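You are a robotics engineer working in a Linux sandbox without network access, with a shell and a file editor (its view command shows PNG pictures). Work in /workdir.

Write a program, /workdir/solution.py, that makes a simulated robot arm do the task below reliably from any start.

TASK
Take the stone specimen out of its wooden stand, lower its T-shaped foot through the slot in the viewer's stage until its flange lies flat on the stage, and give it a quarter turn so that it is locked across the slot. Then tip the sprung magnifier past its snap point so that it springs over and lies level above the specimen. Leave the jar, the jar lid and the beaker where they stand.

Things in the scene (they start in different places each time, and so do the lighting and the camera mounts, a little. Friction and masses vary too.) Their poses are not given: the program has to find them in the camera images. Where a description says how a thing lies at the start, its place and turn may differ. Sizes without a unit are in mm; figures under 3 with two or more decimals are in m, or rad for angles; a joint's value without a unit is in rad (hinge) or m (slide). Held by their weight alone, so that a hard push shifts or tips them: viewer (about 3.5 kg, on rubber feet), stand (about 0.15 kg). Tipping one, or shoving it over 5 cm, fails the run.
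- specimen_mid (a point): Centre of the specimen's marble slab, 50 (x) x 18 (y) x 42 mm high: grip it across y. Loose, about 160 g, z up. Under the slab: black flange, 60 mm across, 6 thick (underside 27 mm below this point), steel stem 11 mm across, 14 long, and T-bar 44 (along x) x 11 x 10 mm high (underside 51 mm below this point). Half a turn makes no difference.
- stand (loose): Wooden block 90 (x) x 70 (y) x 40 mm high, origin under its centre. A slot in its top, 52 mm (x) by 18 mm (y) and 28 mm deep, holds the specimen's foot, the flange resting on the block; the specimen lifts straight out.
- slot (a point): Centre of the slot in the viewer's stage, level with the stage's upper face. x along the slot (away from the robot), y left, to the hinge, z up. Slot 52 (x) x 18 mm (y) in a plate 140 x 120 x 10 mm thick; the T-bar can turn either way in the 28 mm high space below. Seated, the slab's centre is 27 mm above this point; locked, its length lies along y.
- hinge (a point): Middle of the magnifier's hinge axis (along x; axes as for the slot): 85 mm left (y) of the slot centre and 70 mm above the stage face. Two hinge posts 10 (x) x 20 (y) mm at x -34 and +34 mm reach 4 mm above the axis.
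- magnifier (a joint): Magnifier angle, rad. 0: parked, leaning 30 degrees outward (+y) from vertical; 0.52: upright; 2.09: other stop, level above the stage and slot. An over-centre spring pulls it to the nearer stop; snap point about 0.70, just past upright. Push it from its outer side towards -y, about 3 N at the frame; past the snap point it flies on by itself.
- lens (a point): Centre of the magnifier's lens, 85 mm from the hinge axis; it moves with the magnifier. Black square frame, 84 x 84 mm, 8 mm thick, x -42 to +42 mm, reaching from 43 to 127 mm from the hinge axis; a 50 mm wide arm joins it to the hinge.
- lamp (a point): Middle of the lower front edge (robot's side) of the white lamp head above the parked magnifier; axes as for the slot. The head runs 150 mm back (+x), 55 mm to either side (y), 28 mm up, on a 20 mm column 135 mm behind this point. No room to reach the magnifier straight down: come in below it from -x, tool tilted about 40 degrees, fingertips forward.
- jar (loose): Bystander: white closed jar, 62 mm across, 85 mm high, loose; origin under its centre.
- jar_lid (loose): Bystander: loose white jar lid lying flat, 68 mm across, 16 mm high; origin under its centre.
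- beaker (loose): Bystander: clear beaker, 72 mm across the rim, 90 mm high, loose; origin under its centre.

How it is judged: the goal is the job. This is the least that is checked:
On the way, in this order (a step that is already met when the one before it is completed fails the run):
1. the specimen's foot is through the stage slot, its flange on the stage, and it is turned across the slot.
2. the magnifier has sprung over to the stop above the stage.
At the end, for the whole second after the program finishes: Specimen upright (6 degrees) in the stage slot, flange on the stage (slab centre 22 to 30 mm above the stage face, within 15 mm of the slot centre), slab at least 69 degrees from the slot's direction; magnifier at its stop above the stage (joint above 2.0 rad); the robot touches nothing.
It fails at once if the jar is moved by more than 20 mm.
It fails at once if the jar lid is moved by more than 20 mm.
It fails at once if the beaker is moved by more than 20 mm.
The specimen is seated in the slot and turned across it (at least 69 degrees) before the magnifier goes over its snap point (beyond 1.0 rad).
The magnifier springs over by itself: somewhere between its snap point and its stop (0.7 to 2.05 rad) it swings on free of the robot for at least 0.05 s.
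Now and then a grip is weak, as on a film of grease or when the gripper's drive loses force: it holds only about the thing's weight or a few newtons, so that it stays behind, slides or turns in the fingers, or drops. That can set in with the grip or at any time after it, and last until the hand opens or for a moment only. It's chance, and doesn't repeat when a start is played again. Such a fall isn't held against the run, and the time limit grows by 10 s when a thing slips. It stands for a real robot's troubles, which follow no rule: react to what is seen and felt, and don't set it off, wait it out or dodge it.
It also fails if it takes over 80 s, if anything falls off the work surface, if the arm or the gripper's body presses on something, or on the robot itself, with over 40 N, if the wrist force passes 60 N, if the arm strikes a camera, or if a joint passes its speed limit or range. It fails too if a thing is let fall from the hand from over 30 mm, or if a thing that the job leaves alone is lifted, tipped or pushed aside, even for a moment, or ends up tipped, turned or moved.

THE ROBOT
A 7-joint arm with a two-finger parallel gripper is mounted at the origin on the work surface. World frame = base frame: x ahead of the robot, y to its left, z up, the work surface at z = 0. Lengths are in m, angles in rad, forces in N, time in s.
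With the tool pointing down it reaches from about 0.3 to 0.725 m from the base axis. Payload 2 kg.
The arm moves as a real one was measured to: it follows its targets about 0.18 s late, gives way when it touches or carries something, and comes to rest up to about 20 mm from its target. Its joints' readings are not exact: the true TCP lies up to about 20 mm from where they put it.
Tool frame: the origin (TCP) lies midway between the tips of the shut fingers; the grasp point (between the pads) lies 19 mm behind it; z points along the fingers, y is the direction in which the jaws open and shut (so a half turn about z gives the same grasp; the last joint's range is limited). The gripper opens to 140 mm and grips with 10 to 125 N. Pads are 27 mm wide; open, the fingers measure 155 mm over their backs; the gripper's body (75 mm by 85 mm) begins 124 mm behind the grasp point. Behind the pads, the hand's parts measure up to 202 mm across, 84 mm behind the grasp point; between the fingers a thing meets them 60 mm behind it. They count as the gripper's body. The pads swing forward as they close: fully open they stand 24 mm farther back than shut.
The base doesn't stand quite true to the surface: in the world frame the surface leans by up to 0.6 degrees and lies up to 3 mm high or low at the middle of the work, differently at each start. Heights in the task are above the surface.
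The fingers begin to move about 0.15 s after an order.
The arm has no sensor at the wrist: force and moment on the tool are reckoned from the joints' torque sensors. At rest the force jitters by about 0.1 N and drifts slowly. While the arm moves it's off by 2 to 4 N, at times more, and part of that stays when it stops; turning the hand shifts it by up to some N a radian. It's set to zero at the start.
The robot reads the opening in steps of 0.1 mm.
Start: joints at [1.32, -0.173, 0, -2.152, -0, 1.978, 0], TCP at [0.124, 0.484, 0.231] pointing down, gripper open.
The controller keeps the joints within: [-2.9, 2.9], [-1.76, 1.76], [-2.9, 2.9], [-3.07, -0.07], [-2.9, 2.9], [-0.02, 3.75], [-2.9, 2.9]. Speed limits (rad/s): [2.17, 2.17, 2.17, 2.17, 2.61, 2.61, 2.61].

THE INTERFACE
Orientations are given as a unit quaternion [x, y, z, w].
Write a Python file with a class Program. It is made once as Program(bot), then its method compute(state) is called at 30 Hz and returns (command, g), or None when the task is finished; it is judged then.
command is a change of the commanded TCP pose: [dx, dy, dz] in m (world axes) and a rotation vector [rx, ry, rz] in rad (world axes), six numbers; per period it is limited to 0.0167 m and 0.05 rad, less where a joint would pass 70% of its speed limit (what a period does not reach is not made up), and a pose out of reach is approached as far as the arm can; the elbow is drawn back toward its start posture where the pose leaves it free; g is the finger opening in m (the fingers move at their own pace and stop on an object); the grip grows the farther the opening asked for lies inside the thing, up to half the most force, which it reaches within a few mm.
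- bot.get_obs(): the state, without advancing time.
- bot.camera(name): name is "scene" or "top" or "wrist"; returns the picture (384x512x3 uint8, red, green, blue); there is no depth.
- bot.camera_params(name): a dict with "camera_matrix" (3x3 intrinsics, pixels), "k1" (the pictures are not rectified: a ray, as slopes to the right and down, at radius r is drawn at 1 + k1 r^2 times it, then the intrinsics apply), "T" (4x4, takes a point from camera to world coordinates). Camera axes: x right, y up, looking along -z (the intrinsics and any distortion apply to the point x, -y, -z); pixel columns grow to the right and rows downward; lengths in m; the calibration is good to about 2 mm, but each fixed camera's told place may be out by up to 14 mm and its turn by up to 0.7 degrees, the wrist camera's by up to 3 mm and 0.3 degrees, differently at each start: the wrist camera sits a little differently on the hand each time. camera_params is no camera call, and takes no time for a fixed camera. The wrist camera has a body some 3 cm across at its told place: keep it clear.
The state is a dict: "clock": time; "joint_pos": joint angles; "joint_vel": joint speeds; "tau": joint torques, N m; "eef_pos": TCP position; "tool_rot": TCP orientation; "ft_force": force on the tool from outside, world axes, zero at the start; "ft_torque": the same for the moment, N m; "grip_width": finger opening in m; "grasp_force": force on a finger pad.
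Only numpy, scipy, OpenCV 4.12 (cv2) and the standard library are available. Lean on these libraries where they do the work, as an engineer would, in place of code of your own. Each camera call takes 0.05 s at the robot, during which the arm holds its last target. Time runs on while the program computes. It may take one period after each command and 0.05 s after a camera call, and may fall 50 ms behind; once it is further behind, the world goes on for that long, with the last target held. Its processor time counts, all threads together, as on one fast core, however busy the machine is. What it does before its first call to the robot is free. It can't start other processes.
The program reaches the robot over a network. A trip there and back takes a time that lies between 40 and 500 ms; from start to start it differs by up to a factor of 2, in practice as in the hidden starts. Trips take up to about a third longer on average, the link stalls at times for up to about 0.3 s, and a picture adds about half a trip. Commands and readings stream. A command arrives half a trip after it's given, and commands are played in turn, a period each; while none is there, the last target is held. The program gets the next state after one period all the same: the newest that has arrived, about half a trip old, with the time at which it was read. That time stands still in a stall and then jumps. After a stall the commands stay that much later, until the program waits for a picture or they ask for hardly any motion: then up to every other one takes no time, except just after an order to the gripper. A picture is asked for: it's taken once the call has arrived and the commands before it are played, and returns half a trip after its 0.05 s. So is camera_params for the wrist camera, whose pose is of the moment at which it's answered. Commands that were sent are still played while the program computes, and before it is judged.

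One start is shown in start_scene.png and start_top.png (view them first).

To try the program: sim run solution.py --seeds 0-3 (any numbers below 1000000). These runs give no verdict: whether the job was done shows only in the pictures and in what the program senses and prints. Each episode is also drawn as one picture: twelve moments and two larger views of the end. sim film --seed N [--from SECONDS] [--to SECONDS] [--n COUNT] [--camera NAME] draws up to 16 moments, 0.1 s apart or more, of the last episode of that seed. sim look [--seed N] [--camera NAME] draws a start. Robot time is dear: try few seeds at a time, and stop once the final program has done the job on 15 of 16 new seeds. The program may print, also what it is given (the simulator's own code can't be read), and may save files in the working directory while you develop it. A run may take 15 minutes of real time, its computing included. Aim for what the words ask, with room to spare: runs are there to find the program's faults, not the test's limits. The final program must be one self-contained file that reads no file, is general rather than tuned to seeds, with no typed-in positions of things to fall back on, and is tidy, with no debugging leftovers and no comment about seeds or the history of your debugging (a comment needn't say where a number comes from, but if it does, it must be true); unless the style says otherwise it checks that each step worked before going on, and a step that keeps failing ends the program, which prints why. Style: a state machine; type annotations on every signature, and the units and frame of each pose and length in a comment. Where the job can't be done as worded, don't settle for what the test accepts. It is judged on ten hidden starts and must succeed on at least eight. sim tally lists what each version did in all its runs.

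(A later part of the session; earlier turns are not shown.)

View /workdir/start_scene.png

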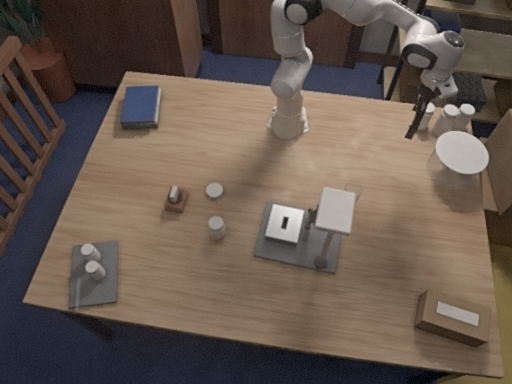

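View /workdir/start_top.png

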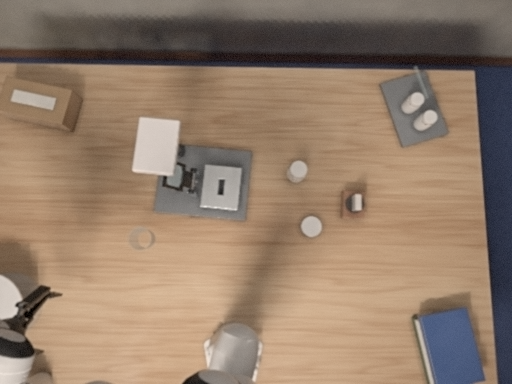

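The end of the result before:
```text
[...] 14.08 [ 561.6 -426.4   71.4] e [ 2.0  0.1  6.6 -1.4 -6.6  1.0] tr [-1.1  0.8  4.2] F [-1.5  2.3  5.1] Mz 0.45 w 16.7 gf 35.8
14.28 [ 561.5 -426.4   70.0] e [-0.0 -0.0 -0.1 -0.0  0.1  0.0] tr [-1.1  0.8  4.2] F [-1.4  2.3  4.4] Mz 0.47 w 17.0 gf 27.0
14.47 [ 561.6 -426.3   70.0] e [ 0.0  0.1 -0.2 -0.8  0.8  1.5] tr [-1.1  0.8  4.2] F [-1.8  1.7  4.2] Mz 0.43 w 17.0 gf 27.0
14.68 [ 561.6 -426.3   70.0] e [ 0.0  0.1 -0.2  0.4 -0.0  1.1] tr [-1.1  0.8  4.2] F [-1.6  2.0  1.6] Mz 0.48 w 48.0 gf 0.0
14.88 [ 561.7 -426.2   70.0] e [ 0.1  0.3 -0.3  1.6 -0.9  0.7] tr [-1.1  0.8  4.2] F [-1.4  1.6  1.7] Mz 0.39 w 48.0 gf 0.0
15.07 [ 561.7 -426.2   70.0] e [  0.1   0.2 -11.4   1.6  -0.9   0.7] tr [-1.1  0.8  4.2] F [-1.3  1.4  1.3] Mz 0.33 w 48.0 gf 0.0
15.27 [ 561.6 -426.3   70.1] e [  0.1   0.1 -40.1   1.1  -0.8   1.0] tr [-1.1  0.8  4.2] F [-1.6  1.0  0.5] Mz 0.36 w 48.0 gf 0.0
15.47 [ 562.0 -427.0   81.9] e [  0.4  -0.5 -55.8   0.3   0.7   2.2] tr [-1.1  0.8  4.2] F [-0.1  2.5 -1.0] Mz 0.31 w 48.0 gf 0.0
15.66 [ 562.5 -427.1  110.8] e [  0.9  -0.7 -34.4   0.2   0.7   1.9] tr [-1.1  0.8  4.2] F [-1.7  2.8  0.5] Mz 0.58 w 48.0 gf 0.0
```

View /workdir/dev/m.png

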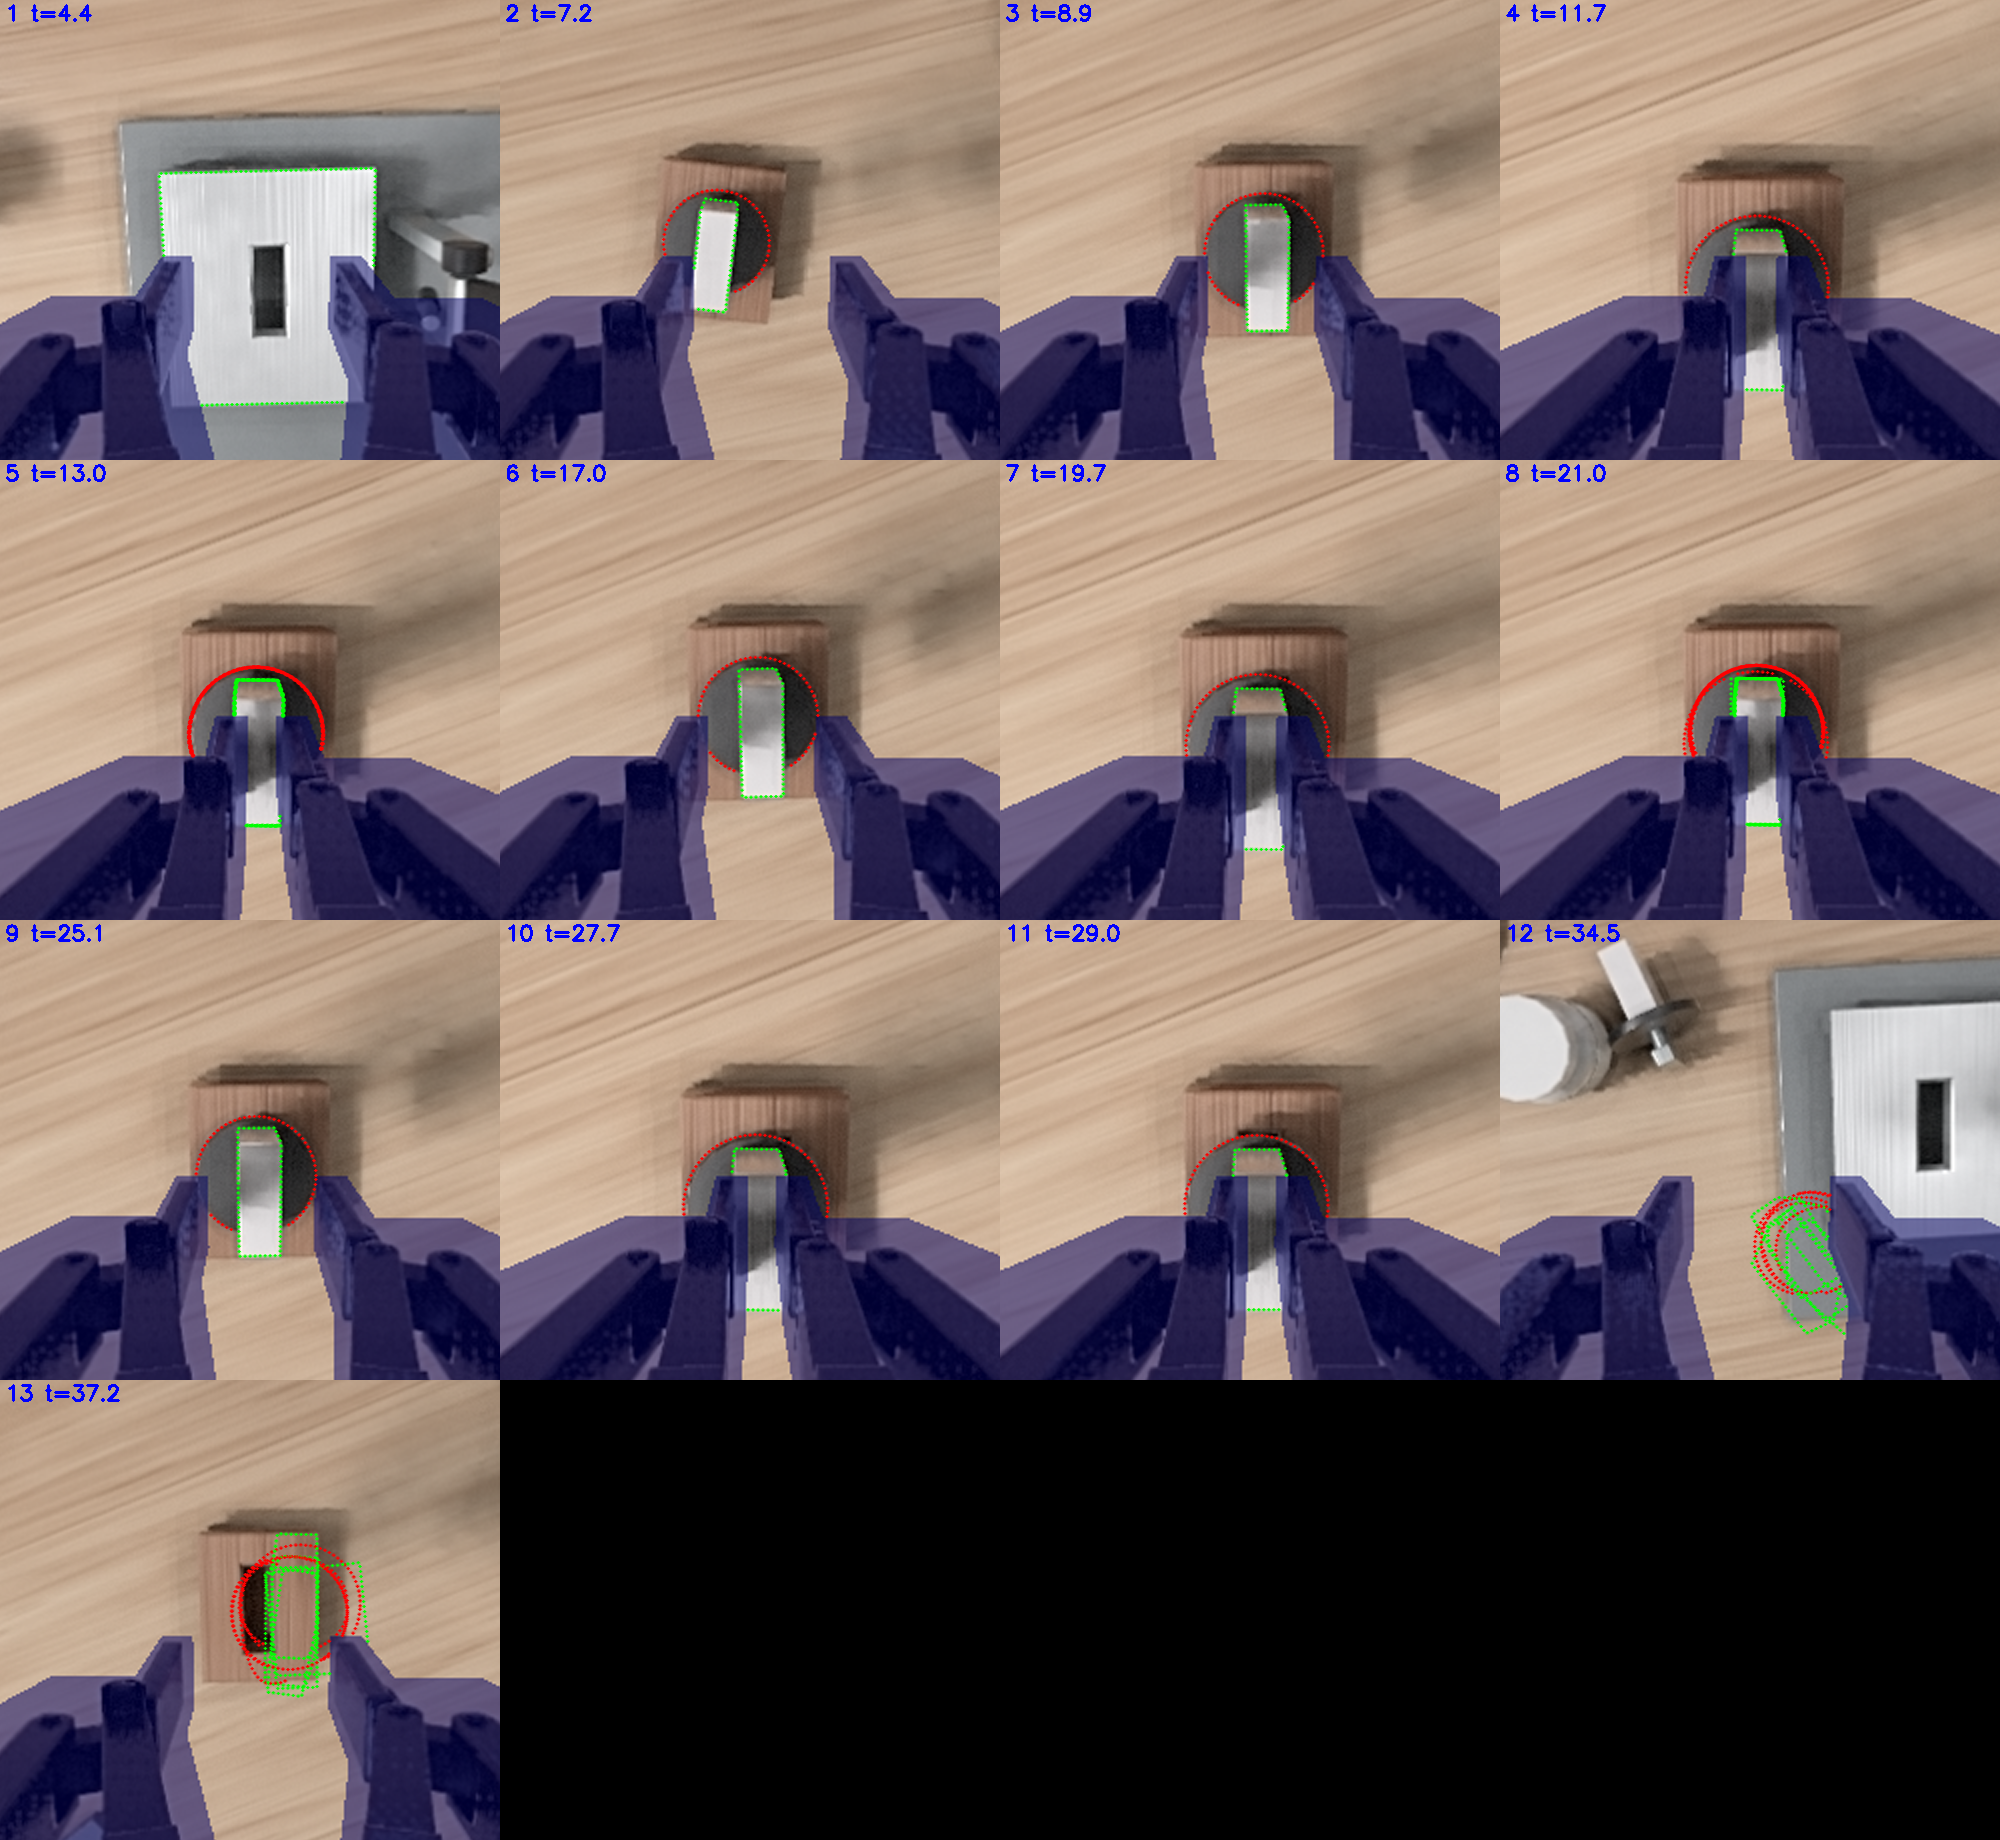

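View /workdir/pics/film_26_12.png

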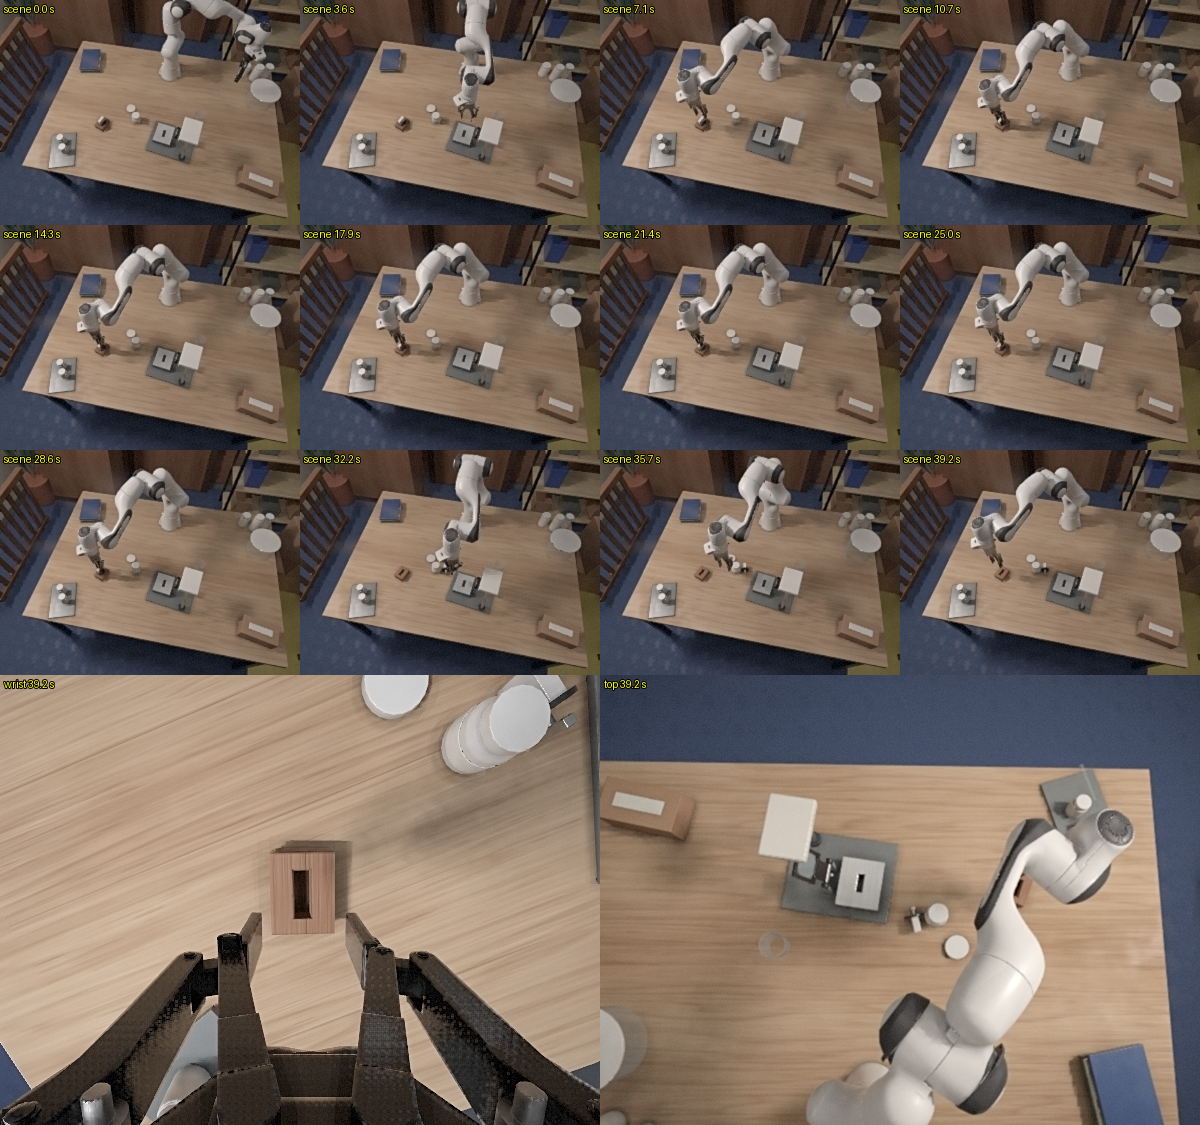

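```bash
cd /workdir; cat solution.py | head -c 29000; awk 'length>110' solution.py | wc -l
```

```bash
cd /workdir; tail -c +29001 solution.py
```

```text
"""Lock the stone specimen in the viewer's stage, then tip the magnifier over it.

Units are m, rad, N and s unless a comment says otherwise. A Pose is a 4x4 matrix; "a pose in
frame F" takes the thing's own coordinates to F. The frames are:
  world     the robot's base frame, as its joint readings give it
  tool      origin at the TCP, z along the fingers, y across the jaws
  slot      origin at the slot's centre on the stage face, x along the slot, y to the hinge, z up
  specimen  origin at the slab's centre, x along the slab, z away from the foot
"""
from __future__ import annotations

import itertools
from collections import Counter, deque
from dataclasses import dataclass
from enum import Enum, auto
from typing import Any, Callable, Generator, Iterable, NamedTuple, Sequence

import cv2
import numpy as np
from numpy.linalg import inv, norm
from scipy.interpolate import make_interp_spline
from scipy.ndimage import map_coordinates
from scipy.optimize import least_squares
from scipy.spatial.transform import Rotation

Array = np.ndarray
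Pose = np.ndarray
Triple = Sequence[float]


# ---------------------------------------------------------------------------------- geometry

def pose(xyz: Triple = (0, 0, 0), rotvec: Triple = (0, 0, 0)) -> Pose:
    """Pose from a position (m) and a rotation vector (rad), both in the parent frame."""
    out = np.eye(4)
    out[:3, :3] = cv2.Rodrigues(np.array(rotvec, float))[0]
    out[:3, 3] = xyz
    return out


def apply(a: Pose, points: Array) -> Array:
    """Points (m) of a thing's own frame, expressed in the frame its pose is given in."""
    return points @ a[:3, :3].T + a[:3, 3]


def gap(a: Pose, b: Pose) -> Array:
    """Shift (m) and rotation vector (rad) that take pose a to pose b, in their parent's axes."""
    turn = Rotation.from_matrix(b[:3, :3] @ a[:3, :3].T).as_rotvec()
    return np.r_[b[:3, 3] - a[:3, 3], turn]


def nudged(a: Pose, change: Array) -> Pose:
    """Pose a after a change given as by gap()."""
    out = pose(a[:3, 3] + change[:3], change[3:])
    out[:3, :3] = out[:3, :3] @ a[:3, :3]
    return out


def raised(a: Pose, height: float) -> Pose:
    """World pose a, higher by height (m)."""
    return pose((0, 0, height)) @ a


def at_height(a: Pose, z: float) -> Pose:
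    """World pose a, moved up or down to z (m)."""
    return raised(a, z - a[2, 3])


def heading(a: Pose) -> float:
    """Direction (rad) of a's x axis about its parent's z axis."""
    return float(np.arctan2(a[1, 0], a[0, 0]))


def lean(a: Pose) -> float:
    """Angle (rad) between a's z axis and its parent's."""
    return float(np.arccos(np.clip(a[2, 2], -1, 1)))


def level(a: Pose) -> Pose:
    """World pose a with its lean taken out."""
    return pose(a[:3, 3], (0, 0, heading(a)))


def turned(a: Pose, degrees: Iterable[float]) -> list[Pose]:
    """Copies of world pose a, turned about the vertical through its own origin."""
    return [nudged(a, np.array([0, 0, 0, 0, 0, np.radians(angle)])) for angle in degrees]


def box(x: Sequence[float], y: Sequence[float], z: Sequence[float]) -> Array:
    """Corners (m) of a box, from its extent along each axis."""
    return np.array(list(itertools.product(x, y, z)), float)


def drum(radius: float, z: Sequence[float]) -> Array:
    """Rim points (m) of a cylinder about the z axis."""
    turns = np.linspace(0, 2 * np.pi, 48, endpoint=False)
    return np.array([(radius * np.cos(t), radius * np.sin(t), h) for t in turns for h in z])


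# ---------------------------------------------------------------------------- shapes of things

@dataclass(frozen=True)
class Part:
    """A convex piece of a thing. The pieces of one thing are stacked along its z axis."""
    corners: Array      # m, in the thing's frame
    colour: Triple      # typical red, green, blue
    contrast: int = 0   # its outline is fitted as lighter (+1) or darker (-1) than what is behind


Shape = Sequence[Part]

WOOD, STEEL = (185, 150, 120), (165, 163, 162)     # red, green, blue
STAGE_HEIGHT = 0.06     # m, stage face above the work surface, roughly
STAND_HEIGHT = 0.040    # m
SLAB_HALF = 0.021       # m, slab's centre to its top and to the flange
SEAT = 0.027            # m, slab's centre to the flange's underside
FOOT = 0.051            # m, slab's centre to the T-bar's underside

# Slab and flange, and the two things they may rest on; m, specimen frame.
SPECIMEN = (
    Part(box((-.025, .025), (-.009, .009), (-SLAB_HALF, SLAB_HALF)), (195, 192, 182), +1),
    Part(drum(.030, (-SEAT, -SLAB_HALF)), (45, 45, 45), -1),
)
STAND = (Part(box((-.045, .045), (-.035, .035), (-SEAT - STAND_HEIGHT, -SEAT)), (145, 100, 75)),)
STAGE = (Part(drum(.075, (-SEAT,)), STEEL),)

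# Base plate, stage face and slot; m, slot frame.
VIEWER = (
    Part(box((-.10, .14), (-.088, .215), (-.038,)), (115, 117, 118)),
    Part(box((-.07, .07), (-.06, .06), (-1e-4,)), STEEL, +1),
    Part(box((-.026, .026), (-.009, .009), (0,)), (35, 33, 32)),
)
# The lamp's head, to be kept clear of, begins at about x = -0.02, y = 0.10, z = 0.235.
LEVEL_LENS = pose((0, 0, 0.070))    # lens's pose in the slot frame, at the stop above the stage

# The magnifier's frame; m, about the lens's centre, z along its axis.
LENS_FRAME = (Part(box((-.042, .042), (-.042, .042), (-.004, .004)), (45, 45, 45), -1),)


def finger_hulls(opening: float) -> list[Array]:
    """Convex bounds (m, tool frame) of the hand's parts at a finger opening (m)."""
    half = opening / 2
    hulls = [box((-.02, .02), (-.045, .045), (-.16, -.15))]
    for side in (-1, 1):
        pad = box((-.015, .015), (side * (half - .002), side * (half + .010)), (-.07, 0))
        knuckle = box((-.017, .017), (side * (half - .002), side * (half + .034)), (-.06,))
        root = box((-.02, .02), (side * .009, side * .08), (-.15,))
        hulls += [pad, np.vstack([knuckle, root])]
    return hulls


# ------------------------------------------------------------------------------------ vision

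TONES = np.array([[0., 1, 0], [2, 0, -2]])  # red, green, blue to lightness and warmth
BLOOM = 0.3                                 # pixels by which light spreads over an edge


class View:
    """A rectified picture with the camera that took it."""

    def __init__(self, rgb: Array, params: dict[str, Any], camera: Pose,
                 blockers: Iterable[Array] = ()) -> None:
        """camera: pose in the world; blockers: convex point sets (m, world) that hide the scene."""
        matrix = np.asarray(params["camera_matrix"], float)
        self.rgb = cv2.undistort(rgb, matrix, np.array([params["k1"], 0, 0, 0]))
        self.eye = camera[:3, 3]  # m, world
        self.matrix = matrix @ np.diag([1., -1., -1.]) @ inv(camera)[:3]  # world to pixels
        self.clear = np.zeros(rgb.shape[:2], np.uint8)  # 1 where the scene can be seen
        self.clear[4:-4, 4:-4] = 1
        for points in blockers:
            fill_hull(self.clear, self.pixels(points), (0,))
        # Steel, marble and black paint are grey, even in glare, and wood is warm: so light things
        # stand out best in blue, and dark things in an exaggerated red.
        red, _, blue = cv2.split(cv2.GaussianBlur(self.rgb.astype(np.float32), (0, 0), 0.6))
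        self.cool, self.warm = blue, 2 * red - blue

    def pixels(self, points: Array) -> Array:
        """Column and row of points (m, world)."""
        rays = points @ self.matrix[:, :3].T + self.matrix[:, 3]
        return rays[:, :2] / rays[:, 2:]

    def far_to_near(self, shape: Shape, where: Pose) -> list[Part]:
        """The parts of a thing (where: pose in the world) in the order in which they overlap."""
        level = apply(inv(where), self.eye)[2]
        return sorted(shape, key=lambda part: -abs(part.corners[:, 2].mean() - level))


def fill_hull(canvas: Array, pixels: Array, colour: Sequence[float]) -> None:
    """Paint the convex hull of sub-pixel points (column, row)."""
    hull = cv2.convexHull(np.round(pixels * 16).astype(np.int32))
    cv2.fillConvexPoly(canvas, hull, colour, cv2.LINE_8, 4)


def sample(image: Array, pixels: Array, order: int = 1) -> Array:
    """The image's values at sub-pixel points (column, row); zero outside it."""
    return map_coordinates(image, [pixels[..., 1], pixels[..., 0]], order=order)


def search(view: View, shape: Shape, guesses: Sequence[Pose], reach: float, size: float,
           cell: float) -> tuple[float, Pose]:
    """Slide drawings of a thing over the picture; return the best correlation and its pose.

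    guesses are poses in the world with one common position, shifted by up to reach (m) along
    world x and y. A drawing extends size (m) to each side, in cells of cell (m).
    """
    half, slide = round(size / cell), round(reach / cell)
    centre = guesses[0][:3, 3]
    # Homography from cells on the level plane through the centre to the picture's pixels.
    plane = view.matrix @ np.array([[cell, 0, centre[0]], [0, cell, centre[1]],
                                    [0, 0, centre[2]], [0, 0, 1]])
    span = half + slide
    warp = plane @ np.array([[1, 0, -span], [0, 1, -span], [0, 0, 1]])
    flags = cv2.WARP_INVERSE_MAP | cv2.INTER_LINEAR
    flat, clear = (cv2.warpPerspective(image, warp, (2 * span + 1,) * 2, flags=flags)
                   for image in (view.rgb, view.clear))
    if not clear.any():
        return 0.0, guesses[0]
    flat[clear == 0] = np.median(flat[clear > 0], axis=0)
    flat = cv2.transform(flat.astype(np.float32), TONES)
    best = (-1.0, guesses[0])
    for guess in guesses:
        drawing = np.full((2 * (2 * half + 1),) * 2 + (3,), WOOD, np.uint8)  # twice as fine
        for part in view.far_to_near(shape, guess):
            cells = cv2.perspectiveTransform(view.pixels(apply(guess, part.corners))[None], inv(plane))
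            fill_hull(drawing, 2 * (cells[0] + half) + 0.5, part.colour)
        template = cv2.transform(cv2.pyrDown(drawing).astype(np.float32), TONES)
        scores = cv2.matchTemplate(flat, template, cv2.TM_CCOEFF_NORMED)
        _, score, _, (col, row) = cv2.minMaxLoc(scores)
        if score > best[0]:
            best = (score, pose(((col - slide) * cell, (row - slide) * cell, 0)) @ guess)
    return best


def outline(view: View, shape: Shape, where: Pose) -> tuple[Array, Array, Array]:
    """Visible outline of a thing (where: pose in the world), every 2.5 pixels.

    Returns points (m, thing's frame), outward normals in the picture, and contrast signs.
    """
    clear = view.clear.copy()
    points, normals, signs = [], [], []
    for part in reversed(view.far_to_near(shape, where)):
        if not part.contrast:
            continue
        corners = view.pixels(apply(where, part.corners))
        ring = cv2.convexHull(corners.astype(np.float32), returnPoints=False)[:, 0]
        ring = np.r_[ring, ring[0]]
        sides = np.diff(corners[ring], axis=0)
        lengths = norm(sides, axis=1)
        marks = np.r_[0, np.cumsum(lengths)]
        stations = np.arange(1.25, marks[-1], 2.5)
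        along = make_interp_spline(marks, part.corners[ring], k=1)(stations)
        side = np.searchsorted(marks, stations) - 1
        seen = sample(clear, view.pixels(apply(where, along)), 0) > 0
        points.append(along[seen])
        normals.append((sides[:, ::-1] * (1, -1) / lengths[:, None])[side[seen]])
        signs.append(np.full(seen.sum(), part.contrast))
        uncovered = np.ones_like(clear)
        fill_hull(uncovered, corners, (0,))
        clear &= cv2.erode(uncovered, np.ones((5, 5), np.uint8))
    return np.vstack(points), np.vstack(normals), np.concatenate(signs)


class Fit(NamedTuple):
    pose: Pose          # in the world
    share: float        # of the visible outline that lies on an edge
    sharpness: float    # mean strength of the edges under the outline, for comparing fits


def sharpest(fits: Iterable[Fit]) -> Fit:
    return max(fits, key=lambda result: result.sharpness)


def fit(view: View, shape: Shape, guess: Pose, doubt: Sequence[float]) -> Fit:
    """Fit a thing's outline to the picture's edges, from a guessed pose in the world.

    doubt: how far the guess may be out, along (m) and about (rad) the thing's own axes.
    """
    def moved(change: Array) -> Pose:
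        return guess @ pose(*np.split(change * doubt, 2))

    change = np.zeros(6)            # in units of doubt
    for reach in (7, 4, 2.5, 2):    # pixels within which to look for edges
        points, normals, signs = outline(view, shape, moved(change))
        if len(points) < 40:
            return Fit(guess, 0.0, 0.0)
        pixels = view.pixels(apply(moved(change), points))
        steps = np.arange(-reach - 0.5, reach + 0.51, 0.25)
        across = pixels[:, None] + steps[:, None] * normals[:, None]
        profiles = np.where(signs[:, None] > 0, sample(view.cool, across), sample(view.warm, across))
        slopes = (profiles[:, :-4] - profiles[:, 4:]) * signs[:, None]  # grey levels a pixel
        # The steepest slope, near ones preferred; its centroid is the edge.
        offsets = steps[2:-2]
        peaks = np.argmax(slopes * np.exp(-0.5 * (offsets / reach) ** 2), axis=1)
        weights = np.clip(slopes, 1e-3, None) ** 2 * (np.abs(offsets - offsets[peaks][:, None]) <= 1)
        shifts = weights @ offsets / weights.sum(axis=1) - BLOOM * signs
        edges = pixels + normals * shifts[:, None]
        steepness = np.clip(slopes.max(axis=1), 0, 40)

        def misses(trial: Array) -> Array:
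            return np.sum((view.pixels(apply(moved(trial), points)) - edges) * normals, axis=1)

        def residuals(trial: Array) -> Array:
            bounded = 0.4 * reach * np.tanh(misses(trial) / (0.4 * reach))  # wrong edges stop pulling
            return np.r_[np.sqrt(steepness / 12) * bounded, trial]

        change = least_squares(residuals, change, method="lm", xtol=1e-3, ftol=1e-4).x
    on_edge = (np.abs(misses(change)) < 1) & (steepness > 4)
    return Fit(moved(change), float(on_edge.mean()), float(np.mean(steepness * on_edge)))


# ------------------------------------------------------------------------------------ motion

PERIOD = 1 / 30         # s
Motion = Generator[Array, None, None]   # yields one command a period


# Modified Denavit-Hartenberg rows of the arm: a (m), d (m), alpha (quarter turns).
LINKS = ((0, .333, 0), (0, 0, -1), (0, .316, 1), (.0825, 0, 1), (-.0825, .384, -1), (0, 0, 1), (.088, 0, 1))
HAND_LENGTH = 0.244     # m, from the arm's end plate to the TCP
# The arm yields like springs in its joints and at its end plate, against dry friction in the joints.
JOINT_SPRINGS = np.diag([40., 30, 50, 25, 35, 25, 10])          # N m/rad
END_SPRINGS = np.diag([400., 400, 400, 15, 15, 15])             # N/m and N m/rad
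JOINT_FRICTION = np.array([.3, 1.2, .3, .9, .5, .72, .24])      # N m, on the low side


def jacobians(joints: Array, points: Sequence[Array]) -> list[Array]:
    """Jacobians (world axes) of points (m, world) fixed to the hand, at joint angles (rad)."""
    links = [pose((a, 0, 0), (alpha * np.pi / 2, 0, 0)) @ pose((0, 0, d), (0, 0, angle))
             for (a, d, alpha), angle in zip(LINKS, joints)]
    frames = np.array(list(itertools.accumulate(links, np.matmul)))
    axes, origins = frames[:, :3, 2], frames[:, :3, 3]
    return [np.hstack([np.cross(axes, point - origins), axes]).T for point in points]


class Arm:
    """Steers the tool along a reference, making up for joint friction and sag."""

    LAG = 9             # periods from a command to the reading that shows it
    TRIM_RATE = 1.2     # 1/s
    TRIM_LIMIT = np.array([0.02] * 3 + [0.05] * 3)      # m, rad

    def __init__(self, state: dict[str, Any]) -> None:
        self.read(state)
        self.reference = self.tool              # where the tool should be; pose in the world
        self.commanded = self.tool              # sum of the commands so far; pose in the world
        self.trim = np.zeros(6)                 # integrated error; m and rad, world axes
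        self.trimmed = np.ones(6)               # 1 for each axis on which the tool is free to move
        self.urge = np.zeros(7)                 # -1 to 1, which way each joint has to go
        self.opening = state["grip_width"]      # m, asked for
        self.references = deque([self.tool] * (self.LAG + 5), maxlen=self.LAG + 5)
        self.readings: deque[dict[str, Any]] = deque([state] * 6, maxlen=6)

    def read(self, state: dict[str, Any]) -> None:
        """Take in the newest state; self.tool is the tool's measured pose in the world."""
        self.state = state
        self.tool = pose(state["eef_pos"], Rotation.from_quat(state["tool_rot"]).as_rotvec())

    def force(self) -> Array:
        """Force on the tool (N, world axes), smoothed."""
        return np.mean([state["ft_force"] for state in list(self.readings)[-3:]], axis=0)

    def speed(self) -> float:
        """Recent speed of the TCP (m/s); infinite while the link stalls."""
        first, last = self.readings[0], self.readings[-1]
        span = last["clock"] - first["clock"]
        return float(norm(last["eef_pos"] - first["eef_pos"]) / span) if span > 0.1 else np.inf

    def friction_lead(self) -> Array:
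        """Lead of the command (m, rad, world axes) that cancels each joint's friction."""
        tcp = self.tool[:3, 3]
        at_tcp, at_end = jacobians(self.state["joint_pos"], [tcp, tcp - HAND_LENGTH * self.tool[:3, 2]])
        to_go = np.linalg.pinv(at_tcp) @ gap(self.tool, self.reference)
        self.urge += 0.4 * (np.tanh(to_go / 0.003) - self.urge)
        stiffness = JOINT_SPRINGS + at_end.T @ END_SPRINGS @ at_end
        return at_tcp @ np.linalg.solve(stiffness, JOINT_FRICTION * self.urge)

    def step(self) -> Array:
        """The command for this period."""
        self.readings.append(self.state)
        self.references.append(self.reference)
        travel = gap(self.references[0], self.reference)    # trim only while nearly at rest
        if norm(travel[:3]) < 0.015 and norm(travel[3:]) < 0.04:
            error = gap(self.tool, self.references[-self.LAG])
            error = np.clip(error, -self.TRIM_LIMIT / 4, self.TRIM_LIMIT / 4)
            self.trim += self.TRIM_RATE * PERIOD * error * self.trimmed
            self.trim = np.clip(self.trim, -self.TRIM_LIMIT, self.TRIM_LIMIT)
        command = gap(self.commanded, nudged(self.reference, self.trim + self.friction_lead()))
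        # Stay inside the controller's limits (m, rad a period), so that the sum stays true.
        command /= max(1, norm(command[:3]) / 0.016, norm(command[3:]) / 0.045)
        self.commanded = nudged(self.commanded, command)
        return command

    def pushed(self, limit: float) -> Callable[[], bool]:
        """A test of whether the force on the tool has changed by over limit (N) from now."""
        free = self.force()
        return lambda: bool(norm(self.force() - free) > limit)

    def hold(self, seconds: float) -> Motion:
        for _ in range(round(seconds / PERIOD)):
            yield self.step()

    def move(self, goal: Pose, speed: float = 0.35, spin: float = 1.1,
             stop: Callable[[], bool] = lambda: False) -> Motion:
        """Straight to a tool pose in the world, at up to speed (m/s) and spin (rad/s), or until stop()."""
        start = self.reference
        change = gap(start, goal)
        length, angle = norm(change[:3]), norm(change[3:])
        cruise = max(length / speed, angle / spin)                          # s
        ramp = min(0.15 + 1.2 * speed, max(np.sqrt(cruise * 0.5), 0.1))     # s
        times = np.arange(0.5 * PERIOD, max(cruise, ramp) + ramp, PERIOD)
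        pace = np.sin(np.pi / 2 * np.clip(np.minimum(times, times[::-1]) / ramp, 0, 1)) ** 2
        for share in np.cumsum(pace) / pace.sum():
            if stop():
                return
            self.reference = nudged(start, change * share)
            yield self.step()

    def settle(self, tolerance: float, patience: float = 2.5) -> Motion:
        """Wait up to patience (s) for the TCP to rest within tolerance (m) of the reference.

        Height matters less, and is allowed twice the tolerance.
        """
        yield from self.hold(0.3)
        for _ in range(round(patience / PERIOD)):
            error = gap(self.tool, self.reference) * self.trimmed * (1, 1, 0.5, 1, 1, 1)
            if (norm(error[:3]) < tolerance and norm(error[3:]) < 15 * tolerance
                    and self.speed() < max(0.004, 2 * tolerance)):
                return
            yield self.step()

    def grip(self, opening: float) -> Motion:
        """Ask for a finger opening (m) and wait until the fingers have stopped."""
        self.opening = opening
        before = self.state["grip_width"]
        for _ in range(round(1.5 / PERIOD)):
            yield self.step()
            widths = [state["grip_width"] for state in self.readings]
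            begun = abs(widths[-1] - before) > 0.002 or abs(widths[-1] - opening) < 0.002
            if begun and np.ptp(widths) < 0.0004 and np.isfinite(self.speed()):
                return


# ------------------------------------------------------------------------------------ the job

DOWN = pose(rotvec=(np.pi, 0, 0))       # tool pointing down, its x axis along its parent's
HALF_TURN = pose(rotvec=(0, 0, np.pi))  # leaves the specimen as it was
GRIP = pose((0, 0, -0.014)) @ DOWN      # tool pose in the specimen frame: tips 7 mm off the flange
CLEAR = 0.048                           # m, finger opening that clears the slab
WIDE = 0.06                             # m, finger opening that clears the camera's view
FIRM_GRIP = 45                          # N on a pad; a sound grip gives about 62
REST = 0.003                            # m; aiming this low keeps the flange lightly on the stage
CARRY_RISE = 0.11                       # m above the pick-up: the foot passes over the jar
# Tipping the magnifier; TCP coordinates in m, slot frame.
PUSH_HEIGHT = 0.132                     # z: against the side bar of the magnifier's frame
STAND_OFF, PUSH_DEPTH = -0.088, -0.026  # x: in front of the frame, and overlapping it
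PUSH_FROM, PUSH_TO = 0.175, 0.066       # y: outside the parked frame, and well past the snap point
# Doubts for fit(); m and rad, the thing's own axes.
ON_LEVEL = (.01, .01, .02, .012, .012, .1)      # a thing that stands upright
LEANING = (.01, .01, .02, .15, .15, .1)         # a thing that does not
IN_HAND = (.005, .003, .008, .01, .02, .02)     # the slab between the pads
SLIPPED = (.003, .003, .01, .08, .2, .02)       # the same, if it has slid or turned there
ON_HINGE = (.004, .004, .004, .01, .01, .02)    # the magnifier at its stop
GOOD_MATCH = 0.5                                # least correlation of a drawing with the picture
GOOD_FIT = 0.6                                  # least share of an outline that must lie on edges


class State(Enum):
    SURVEY = auto()
    FIND_SLOT = auto()
    FIND_SPECIMEN = auto()
    GRIP = auto()
    LIFT = auto()
    CARRY = auto()
    ALIGN = auto()
    INSERT = auto()
    TURN = auto()
    RELEASE = auto()
    RECOVER = auto()
    FACE_MAGNIFIER = auto()
    TIP_MAGNIFIER = auto()
    DONE = auto()


class GiveUp(Exception):
    """The job cannot go on; the message says why."""


Step = Generator[Array, None, State]    # a state's motion, returning the next state


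class Program:
    """State machine: each state is a method of the same name that returns the next state."""

    TRIES = 5   # visits to one state before giving up

    def __init__(self, bot: Any) -> None:
        cv2.setNumThreads(1)
        self.bot = bot
        self.wrist = bot.camera_params("wrist")
        self.arm = Arm(bot.get_obs())
        self.mount = inv(self.arm.tool) @ self.wrist["T"]   # wrist camera's pose in the tool frame
        self.slot = np.eye(4)           # pose in the world
        self.specimen = np.eye(4)       # pose in the world, where it last stood
        self.held = inv(GRIP)           # specimen's pose in the tool frame
        self.leads: list[Pose] = []     # poses in the world at which to look for it, best first
        self.trouble = "no progress"    # why a step was last repeated
        self.machine = self.run()

    def compute(self, state: dict[str, Any]) -> tuple[Array, float] | None:
        self.arm.read(state)
        command = next(self.machine, None)
        return None if command is None else (command, self.arm.opening)

    def run(self) -> Motion:
        state = State.SURVEY
        visits: Counter[State] = Counter()
        try:
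            while state is not State.DONE:
                visits[state] += 1
                if visits[state] > self.TRIES:
                    raise GiveUp(f"{self.trouble}, after {self.TRIES} tries")
                self.say(state.name)
                state = yield from getattr(self, state.name.lower())()
            self.say("Done: the specimen is locked and the magnifier lies level above it.")
        except GiveUp as reason:
            self.say(f"Giving up in {state.name}: {reason}.")

    def say(self, text: str) -> None:
        print(f"{self.arm.state['clock']:5.1f} s  {text}")

    def retry(self, trouble: str, state: State) -> State:
        self.trouble = trouble
        self.say(f"  {trouble}")
        return state

    # ---- looking and feeling

    def look(self) -> View:
        """A picture from the wrist, with the hand masked out."""
        rgb = self.bot.camera("wrist")
        self.arm.read(self.bot.get_obs())
        hand = [apply(self.arm.tool, hull) for hull in finger_hulls(self.arm.state["grip_width"])]
        return View(rgb, self.wrist, self.arm.tool @ self.mount, hand)

    def see_slot(self, view: View, reach: float = 0.0) -> bool:
        """Update the slot's pose, which may be out by reach (m)."""
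        guess = level(self.slot)
        if reach:
            _, guess = search(view, VIEWER, turned(guess, range(-6, 7, 3)), reach, 0.1, 0.002)
        found = fit(view, VIEWER, guess, ON_LEVEL)
        if found.share <= GOOD_FIT:
            return False
        self.slot = found.pose
        return True

    def see_specimen(self, view: View, guess: Pose, reach: float, swing: int) -> bool:
        """Find the specimen, foot down, within reach (m) and swing (degrees) of a pose in the world."""
        on_stage = norm(gap(self.slot, guess)[:2]) < 0.07
        score, guess = search(view, SPECIMEN + (STAGE if on_stage else STAND),
                              turned(guess, range(-swing, swing + 1, 6)), reach, 0.05, 0.0015)
        found = fit(view, SPECIMEN, guess, ON_LEVEL)
        if found.share < 0.85:      # after a fall it may lean, with its foot caught in a slot
            flange = pose((0, 0, -SEAT))    # pose in the specimen frame
            guesses = [found.pose @ flange @ pose(rotvec=tilt) @ inv(flange)
                       for tilt in ((0.3, 0, 0), (-0.3, 0, 0), (0, 0.4, 0), (0, -0.4, 0))]
            leaning = sharpest(fit(view, SPECIMEN, start, LEANING) for start in guesses)
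            if leaning.sharpness > 1.15 * found.sharpness and leaning.share > found.share:
                found = leaning
        if score <= GOOD_MATCH or found.share <= GOOD_FIT:
            return False
        self.specimen = self.handy(found.pose)
        return True

    def see_held(self, view: View, may_have_slipped: bool = True) -> bool:
        """Update the specimen's pose in the hand."""
        if self.dropped():
            return False
        expected = self.arm.tool @ self.held    # pose in the world
        found = fit(view, SPECIMEN, expected, IN_HAND)
        along, _, up = (inv(expected) @ found.pose)[:3, 3]  # m, specimen frame
        if may_have_slipped and (found.share <= GOOD_FIT or abs(along) > 0.003 or abs(up) > 0.005):
            guesses = [expected @ pose((0, 0, -slide), (0, swivel, 0))      # m, rad
                       for slide in (0, 0.015, 0.03) for swivel in (0, -0.2, 0.2)]
            found = sharpest([found, *(fit(view, SPECIMEN, guess, SLIPPED) for guess in guesses)])
        if found.share <= GOOD_FIT:
            return False
        self.held = inv(self.arm.tool) @ found.pose
        return True

    def dropped(self) -> bool:
        """Whether the closed fingers have met, with no slab between them."""
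        return self.arm.state["grip_width"] < 0.012

    def seated(self) -> bool:
        """Whether the specimen has its foot in the slot and its flange down on the stage."""
        in_slot = inv(self.slot) @ self.specimen    # its pose in the slot frame
        return bool(norm(in_slot[:2, 3]) < 0.024 and in_slot[2, 3] < SEAT + 0.008 and lean(in_slot) < 0.15)

    # ---- poses and motions that several states share

    def handy(self, specimen: Pose) -> Pose:
        """Of the specimen's two like poses in the world, the one gripped with the camera off the lamp."""
        return specimen if np.cos(heading(inv(self.slot) @ specimen) - np.pi / 6) > 0 else specimen @ HALF_TURN

    def gripping(self, back: float) -> Pose:
        """Tool pos1
```

```text
e in the world, back (m) from the grip. The jaws stay level: they square the slab up."""
        roll = np.arctan2(self.specimen[2, 1], self.specimen[2, 2])     # rad
        return self.specimen @ pose(rotvec=(-roll, 0, 0)) @ pose((0, 0, back)) @ GRIP

    def placing(self, height: float, turn: float = 0.0) -> Pose:
        """Tool pose in the world with the slab's centre height (m) over the slot, at turn (rad)."""
        return self.slot @ pose((0, 0, height), (0, 0, turn)) @ inv(self.held)

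    def pushing(self, x: float, y: float) -> Pose:
        """Tool pose in the world for work under the lamp, with the TCP at x, y (m, slot frame).

        The tips point forward by 40 degrees; less near the base, where the elbow would fold shut.
        """
        tcp = self.slot @ pose((x, y, PUSH_HEIGHT))
        tilt = np.interp(norm(tcp[:2, 3]), (0.40, 0.46, 0.58), np.radians((14, 25, 40)))
        return tcp @ pose(rotvec=(0, -tilt, 0)) @ DOWN

    def let_go(self) -> Motion:
        """Open without straining against the specimen, and rise clear of it."""
        arm = self.arm
        arm.trimmed[:] = 0
        arm.reference = arm.tool
        yield from arm.grip(CLEAR)
        yield from arm.move(raised(arm.reference, 0.075), 0.15)
        arm.trimmed[:] = 1

    # ---- states

    def survey(self) -> Step:
        """Find the viewer and the specimen roughly, from above, anywhere in the arm's reach."""
        params = self.bot.camera_params("top")
        view = View(self.bot.camera("top"), params, params["T"])
        middle = pose((0.5, 0, STAGE_HEIGHT))   # of the work space; pose in the world
        score, self.slot = search(view, VIEWER, turned(middle, range(-45, 46, 5)), 0.35, 0.15, 0.005)
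        if score <= GOOD_MATCH:
            return self.retry("the viewer is not seen from above", State.SURVEY)
        # Tile by tile, as the specimen is seen from a different side in each; poses in the world.
        tiles = [pose((x, y, STAND_HEIGHT + SEAT)) for x in (0.38, 0.62) for y in (-0.48, -0.24, 0, 0.24)]
        matches = [search(view, SPECIMEN + STAND, turned(tile, range(-90, 90, 15)), 0.12, 0.06, 0.003)
                   for tile in tiles]
        # The hand only travels on the stage's open side, away from the magnifier and the lamp.
        self.leads = [where for score, where in sorted(matches, key=lambda match: -match[0])
                      if score > GOOD_MATCH and (inv(self.slot) @ where)[1, 3] < -0.1]
        if not self.leads:
            return self.retry("the specimen is not seen from above", State.SURVEY)
        self.arm.opening = WIDE
        yield from self.arm.move(self.slot @ pose((-0.15, -0.01, 0.14)) @ DOWN)     # in front of the stage
        return State.FIND_SLOT

    def find_slot(self) -> Step:
        """Measure the stage from close by, while the hand is empty."""
        yield from self.arm.move(level(self.slot) @ pose((-0.02, -0.02, 0.10)) @ DOWN)
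        yield from self.arm.settle(0.012)
        if not self.see_slot(self.look(), 0.06):
            return self.retry("the stage is not seen from the wrist", State.FIND_SLOT)
        return State.FIND_SPECIMEN

    def find_specimen(self) -> Step:
        """Look down on the best lead left."""
        if not self.leads:
            raise GiveUp("the specimen is nowhere seen standing; if it has toppled, it cannot be righted")
        lead = self.handy(level(self.leads.pop(0)))
        self.arm.opening = WIDE
        yield from self.arm.move(raised(lead @ GRIP, 0.10))
        yield from self.arm.settle(0.012)
        if not self.see_specimen(self.look(), lead, 0.06, 90):
            return self.retry("the specimen does not stand here", State.FIND_SPECIMEN)
        return State.GRIP

    def grip(self) -> Step:
        """Look again from just above the slab, and close on it."""
        arm = self.arm
        arm.opening = CLEAR
        self.leads.insert(0, self.specimen)
        yield from arm.move(self.gripping(0.05), 0.15)
        yield from arm.settle(0.004)
        if not self.see_specimen(self.look(), self.specimen, 0.012, 12):
            return self.retry("the specimen is not seen under the hand", State.FIND_SPECIMEN)
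        yield from arm.move(self.gripping(0.0), 0.05, stop=arm.pushed(12))
        yield from arm.settle(0.002)
        arm.trimmed[:] = 0
        yield from arm.grip(0.0)
        self.held = inv(GRIP)
        if arm.state["grip_width"] > 0.023 or not self.see_held(self.look(), may_have_slipped=False):
            yield from self.let_go()
            return self.retry("the fingers did not close on the slab", State.FIND_SPECIMEN)
        self.specimen = arm.tool @ self.held
        return State.TURN if self.seated() else State.LIFT

    def lift(self) -> Step:
        """Lift the specimen, checking that it comes along before its foot leaves the stand."""
        arm = self.arm
        start, gripped = arm.reference, self.held   # poses in the world and in the tool frame
        caught = arm.pushed(15)
        yield from arm.move(raised(start, 0.021), 0.05)
        yield from arm.hold(0.45)
        if not self.see_held(self.look()) or self.held[2, 3] - gripped[2, 3] > 0.005:
            trouble = "the specimen slid in the fingers"
        elif arm.state["grasp_force"] < FIRM_GRIP:
            trouble = "the grip is weak"
        else:
            yield from arm.move(raised(start, CARRY_RISE), 0.1, stop=lambda: self.dropped() or caught())
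            if self.dropped():
                return self.retry("the specimen stayed behind", State.RECOVER)
            if not caught():
                arm.trimmed[:] = 1
                return State.CARRY
            trouble = "the foot is caught"
        yield from arm.move(start, 0.05)
        yield from arm.hold(0.4)
        yield from self.let_go()
        return self.retry(trouble, State.GRIP)

    def carry(self) -> Step:
        """Across at a constant height, then down to hover over the stage."""
        arm = self.arm
        hover = self.placing(FOOT + 0.032)
        yield from arm.move(at_height(hover, max(hover[2, 3], arm.reference[2, 3])), 0.3, stop=self.dropped)
        yield from arm.move(hover, 0.08, stop=self.dropped)
        if self.dropped():
            return self.retry("the specimen was dropped", State.RECOVER)
        return State.ALIGN

    def align(self) -> Step:
        """Measure stage and specimen in one picture, and bring the T-bar just over the slot."""
        arm = self.arm
        yield from arm.settle(0.008)
        view = self.look()
        if self.dropped():
            return self.retry("the specimen was dropped", State.RECOVER)
        if not self.see_held(view):
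            return self.retry("the specimen is not seen in the hand", State.ALIGN)
        for part in SPECIMEN:
            fill_hull(view.clear, view.pixels(apply(arm.tool @ self.held, part.corners * 1.1)), (0,))
        if not self.see_slot(view):
            return self.retry("the stage is not seen under the specimen", State.ALIGN)
        yield from arm.move(self.placing(FOOT + 0.008), 0.04)
        yield from arm.settle(0.0015)
        return State.INSERT

    def insert(self) -> Step:
        """Lower the foot through the slot until the flange rests on the stage."""
        arm = self.arm
        arm.trimmed[2] = 0
        yield from arm.move(self.placing(SEAT - 0.008), 0.03, stop=arm.pushed(9))
        arm.trimmed[:] = 0
        arm.reference = at_height(arm.reference, max(arm.reference[2, 3], arm.tool[2, 3] - 0.015))
        yield from arm.settle(0.001, 1.0)
        arm.reference = at_height(arm.reference, arm.tool[2, 3] - REST)
        if self.dropped():
            return self.retry("the specimen was dropped", State.RECOVER)
        self.specimen = arm.tool @ self.held
        if self.seated():
            return State.TURN
        # Stopped short: either the T-bar stands on the stage, or the specimen hangs lower than it did.
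        if self.see_held(self.look()):
            self.specimen = arm.tool @ self.held
            if self.specimen[2, 3] - self.slot[2, 3] < FOOT - 0.007:
                return self.retry("the specimen slid into the slot", State.RELEASE)
        yield from arm.move(raised(arm.reference, 0.025), 0.05)
        arm.trimmed[:] = 1
        return self.retry("the T-bar did not go through the slot", State.ALIGN)

    def turn(self) -> Step:
        """Turn the slab across the slot, the way that swings the wrist camera away from the lamp."""
        arm = self.arm
        locked = at_height(self.placing(SEAT, np.pi / 2), arm.tool[2, 3] - REST)
        yield from arm.move(locked, 0.05, spin=0.9, stop=arm.pushed(20))
        yield from arm.hold(0.7)
        self.specimen = arm.tool @ self.held
        return State.RELEASE

    def release(self) -> Step:
        """Let go, and check that the specimen stays seated across the slot."""
        yield from self.let_go()
        self.arm.opening = WIDE
        yield from self.arm.settle(0.01)
        view = self.look()
        expected = level(self.specimen)     # pose in the world
        if not (self.see_slot(view, 0.02) and self.see_specimen(view, expected, 0.025, 90)):
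            return self.retry("the specimen is not seen on the stage", State.RECOVER)
        if not self.seated():
            return self.retry("the specimen is not seated", State.GRIP)
        in_slot = inv(self.slot) @ self.specimen    # its pose in the slot frame
        offset, turn = norm(in_slot[:2, 3]), np.degrees(heading(in_slot))
        self.say(f"  seated, turned {turn:.0f} degrees, {offset * 1e3:.0f} mm off the slot's centre")
        if abs(turn - 90) > 10 or offset > 0.009:
            return self.retry("the specimen is not squarely across the slot", State.GRIP)
        return State.FACE_MAGNIFIER

    def recover(self) -> Step:
        """With the hand empty, look for the specimen below it, and then where it last stood."""
        arm = self.arm
        below = at_height(arm.tool @ self.held, self.slot[2, 3] + SEAT)     # pose in the world
        self.leads = [below, self.specimen]
        yield from arm.grip(CLEAR)
        yield from arm.move(at_height(arm.reference, below[2, 3] + 0.09), 0.15)
        arm.trimmed[:] = 1
        return State.FIND_SPECIMEN

    def face_magnifier(self) -> Step:
        """Tilt the hand in front of the stage and measure it again: the arm's errors differ here."""
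        yield from self.arm.move(self.pushing(STAND_OFF, 0.0))
        yield from self.arm.settle(0.01)
        if not self.see_slot(self.look(), 0.04):
            return self.retry("the stage is not seen from the front", State.FACE_MAGNIFIER)
        return State.TIP_MAGNIFIER

    def tip_magnifier(self) -> Step:
        """Reach to the magnifier's outer side with shut fingers, and sweep it past its snap point."""
        arm = self.arm
        arm.opening = 0.0
        yield from arm.move(self.pushing(STAND_OFF, PUSH_FROM), 0.2)
        yield from arm.hold(0.2)
        yield from arm.move(self.pushing(PUSH_DEPTH, PUSH_FROM), 0.12)
        yield from arm.settle(0.006, 1.5)
        arm.trimmed[:] = 0
        yield from arm.move(self.pushing(PUSH_DEPTH, PUSH_TO), 0.06, stop=arm.pushed(18))
        yield from arm.hold(0.6)
        yield from arm.move(self.pushing(STAND_OFF, (inv(self.slot) @ arm.reference)[1, 3]), 0.15)
        arm.trimmed[:] = 1
        arm.opening = WIDE
        yield from arm.move(self.pushing(STAND_OFF, 0.0), 0.15)
        yield from arm.settle(0.01)
        expected = self.slot @ LEVEL_LENS   # pose in the world
        found = fit(self.look(), LENS_FRAME, expected, ON_HINGE)
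        if found.share <= GOOD_FIT or norm(gap(expected, found.pose)[:3]) > 0.01:
            return self.retry("the magnifier is not level above the stage", State.FACE_MAGNIFIER)
        return State.DONE
```

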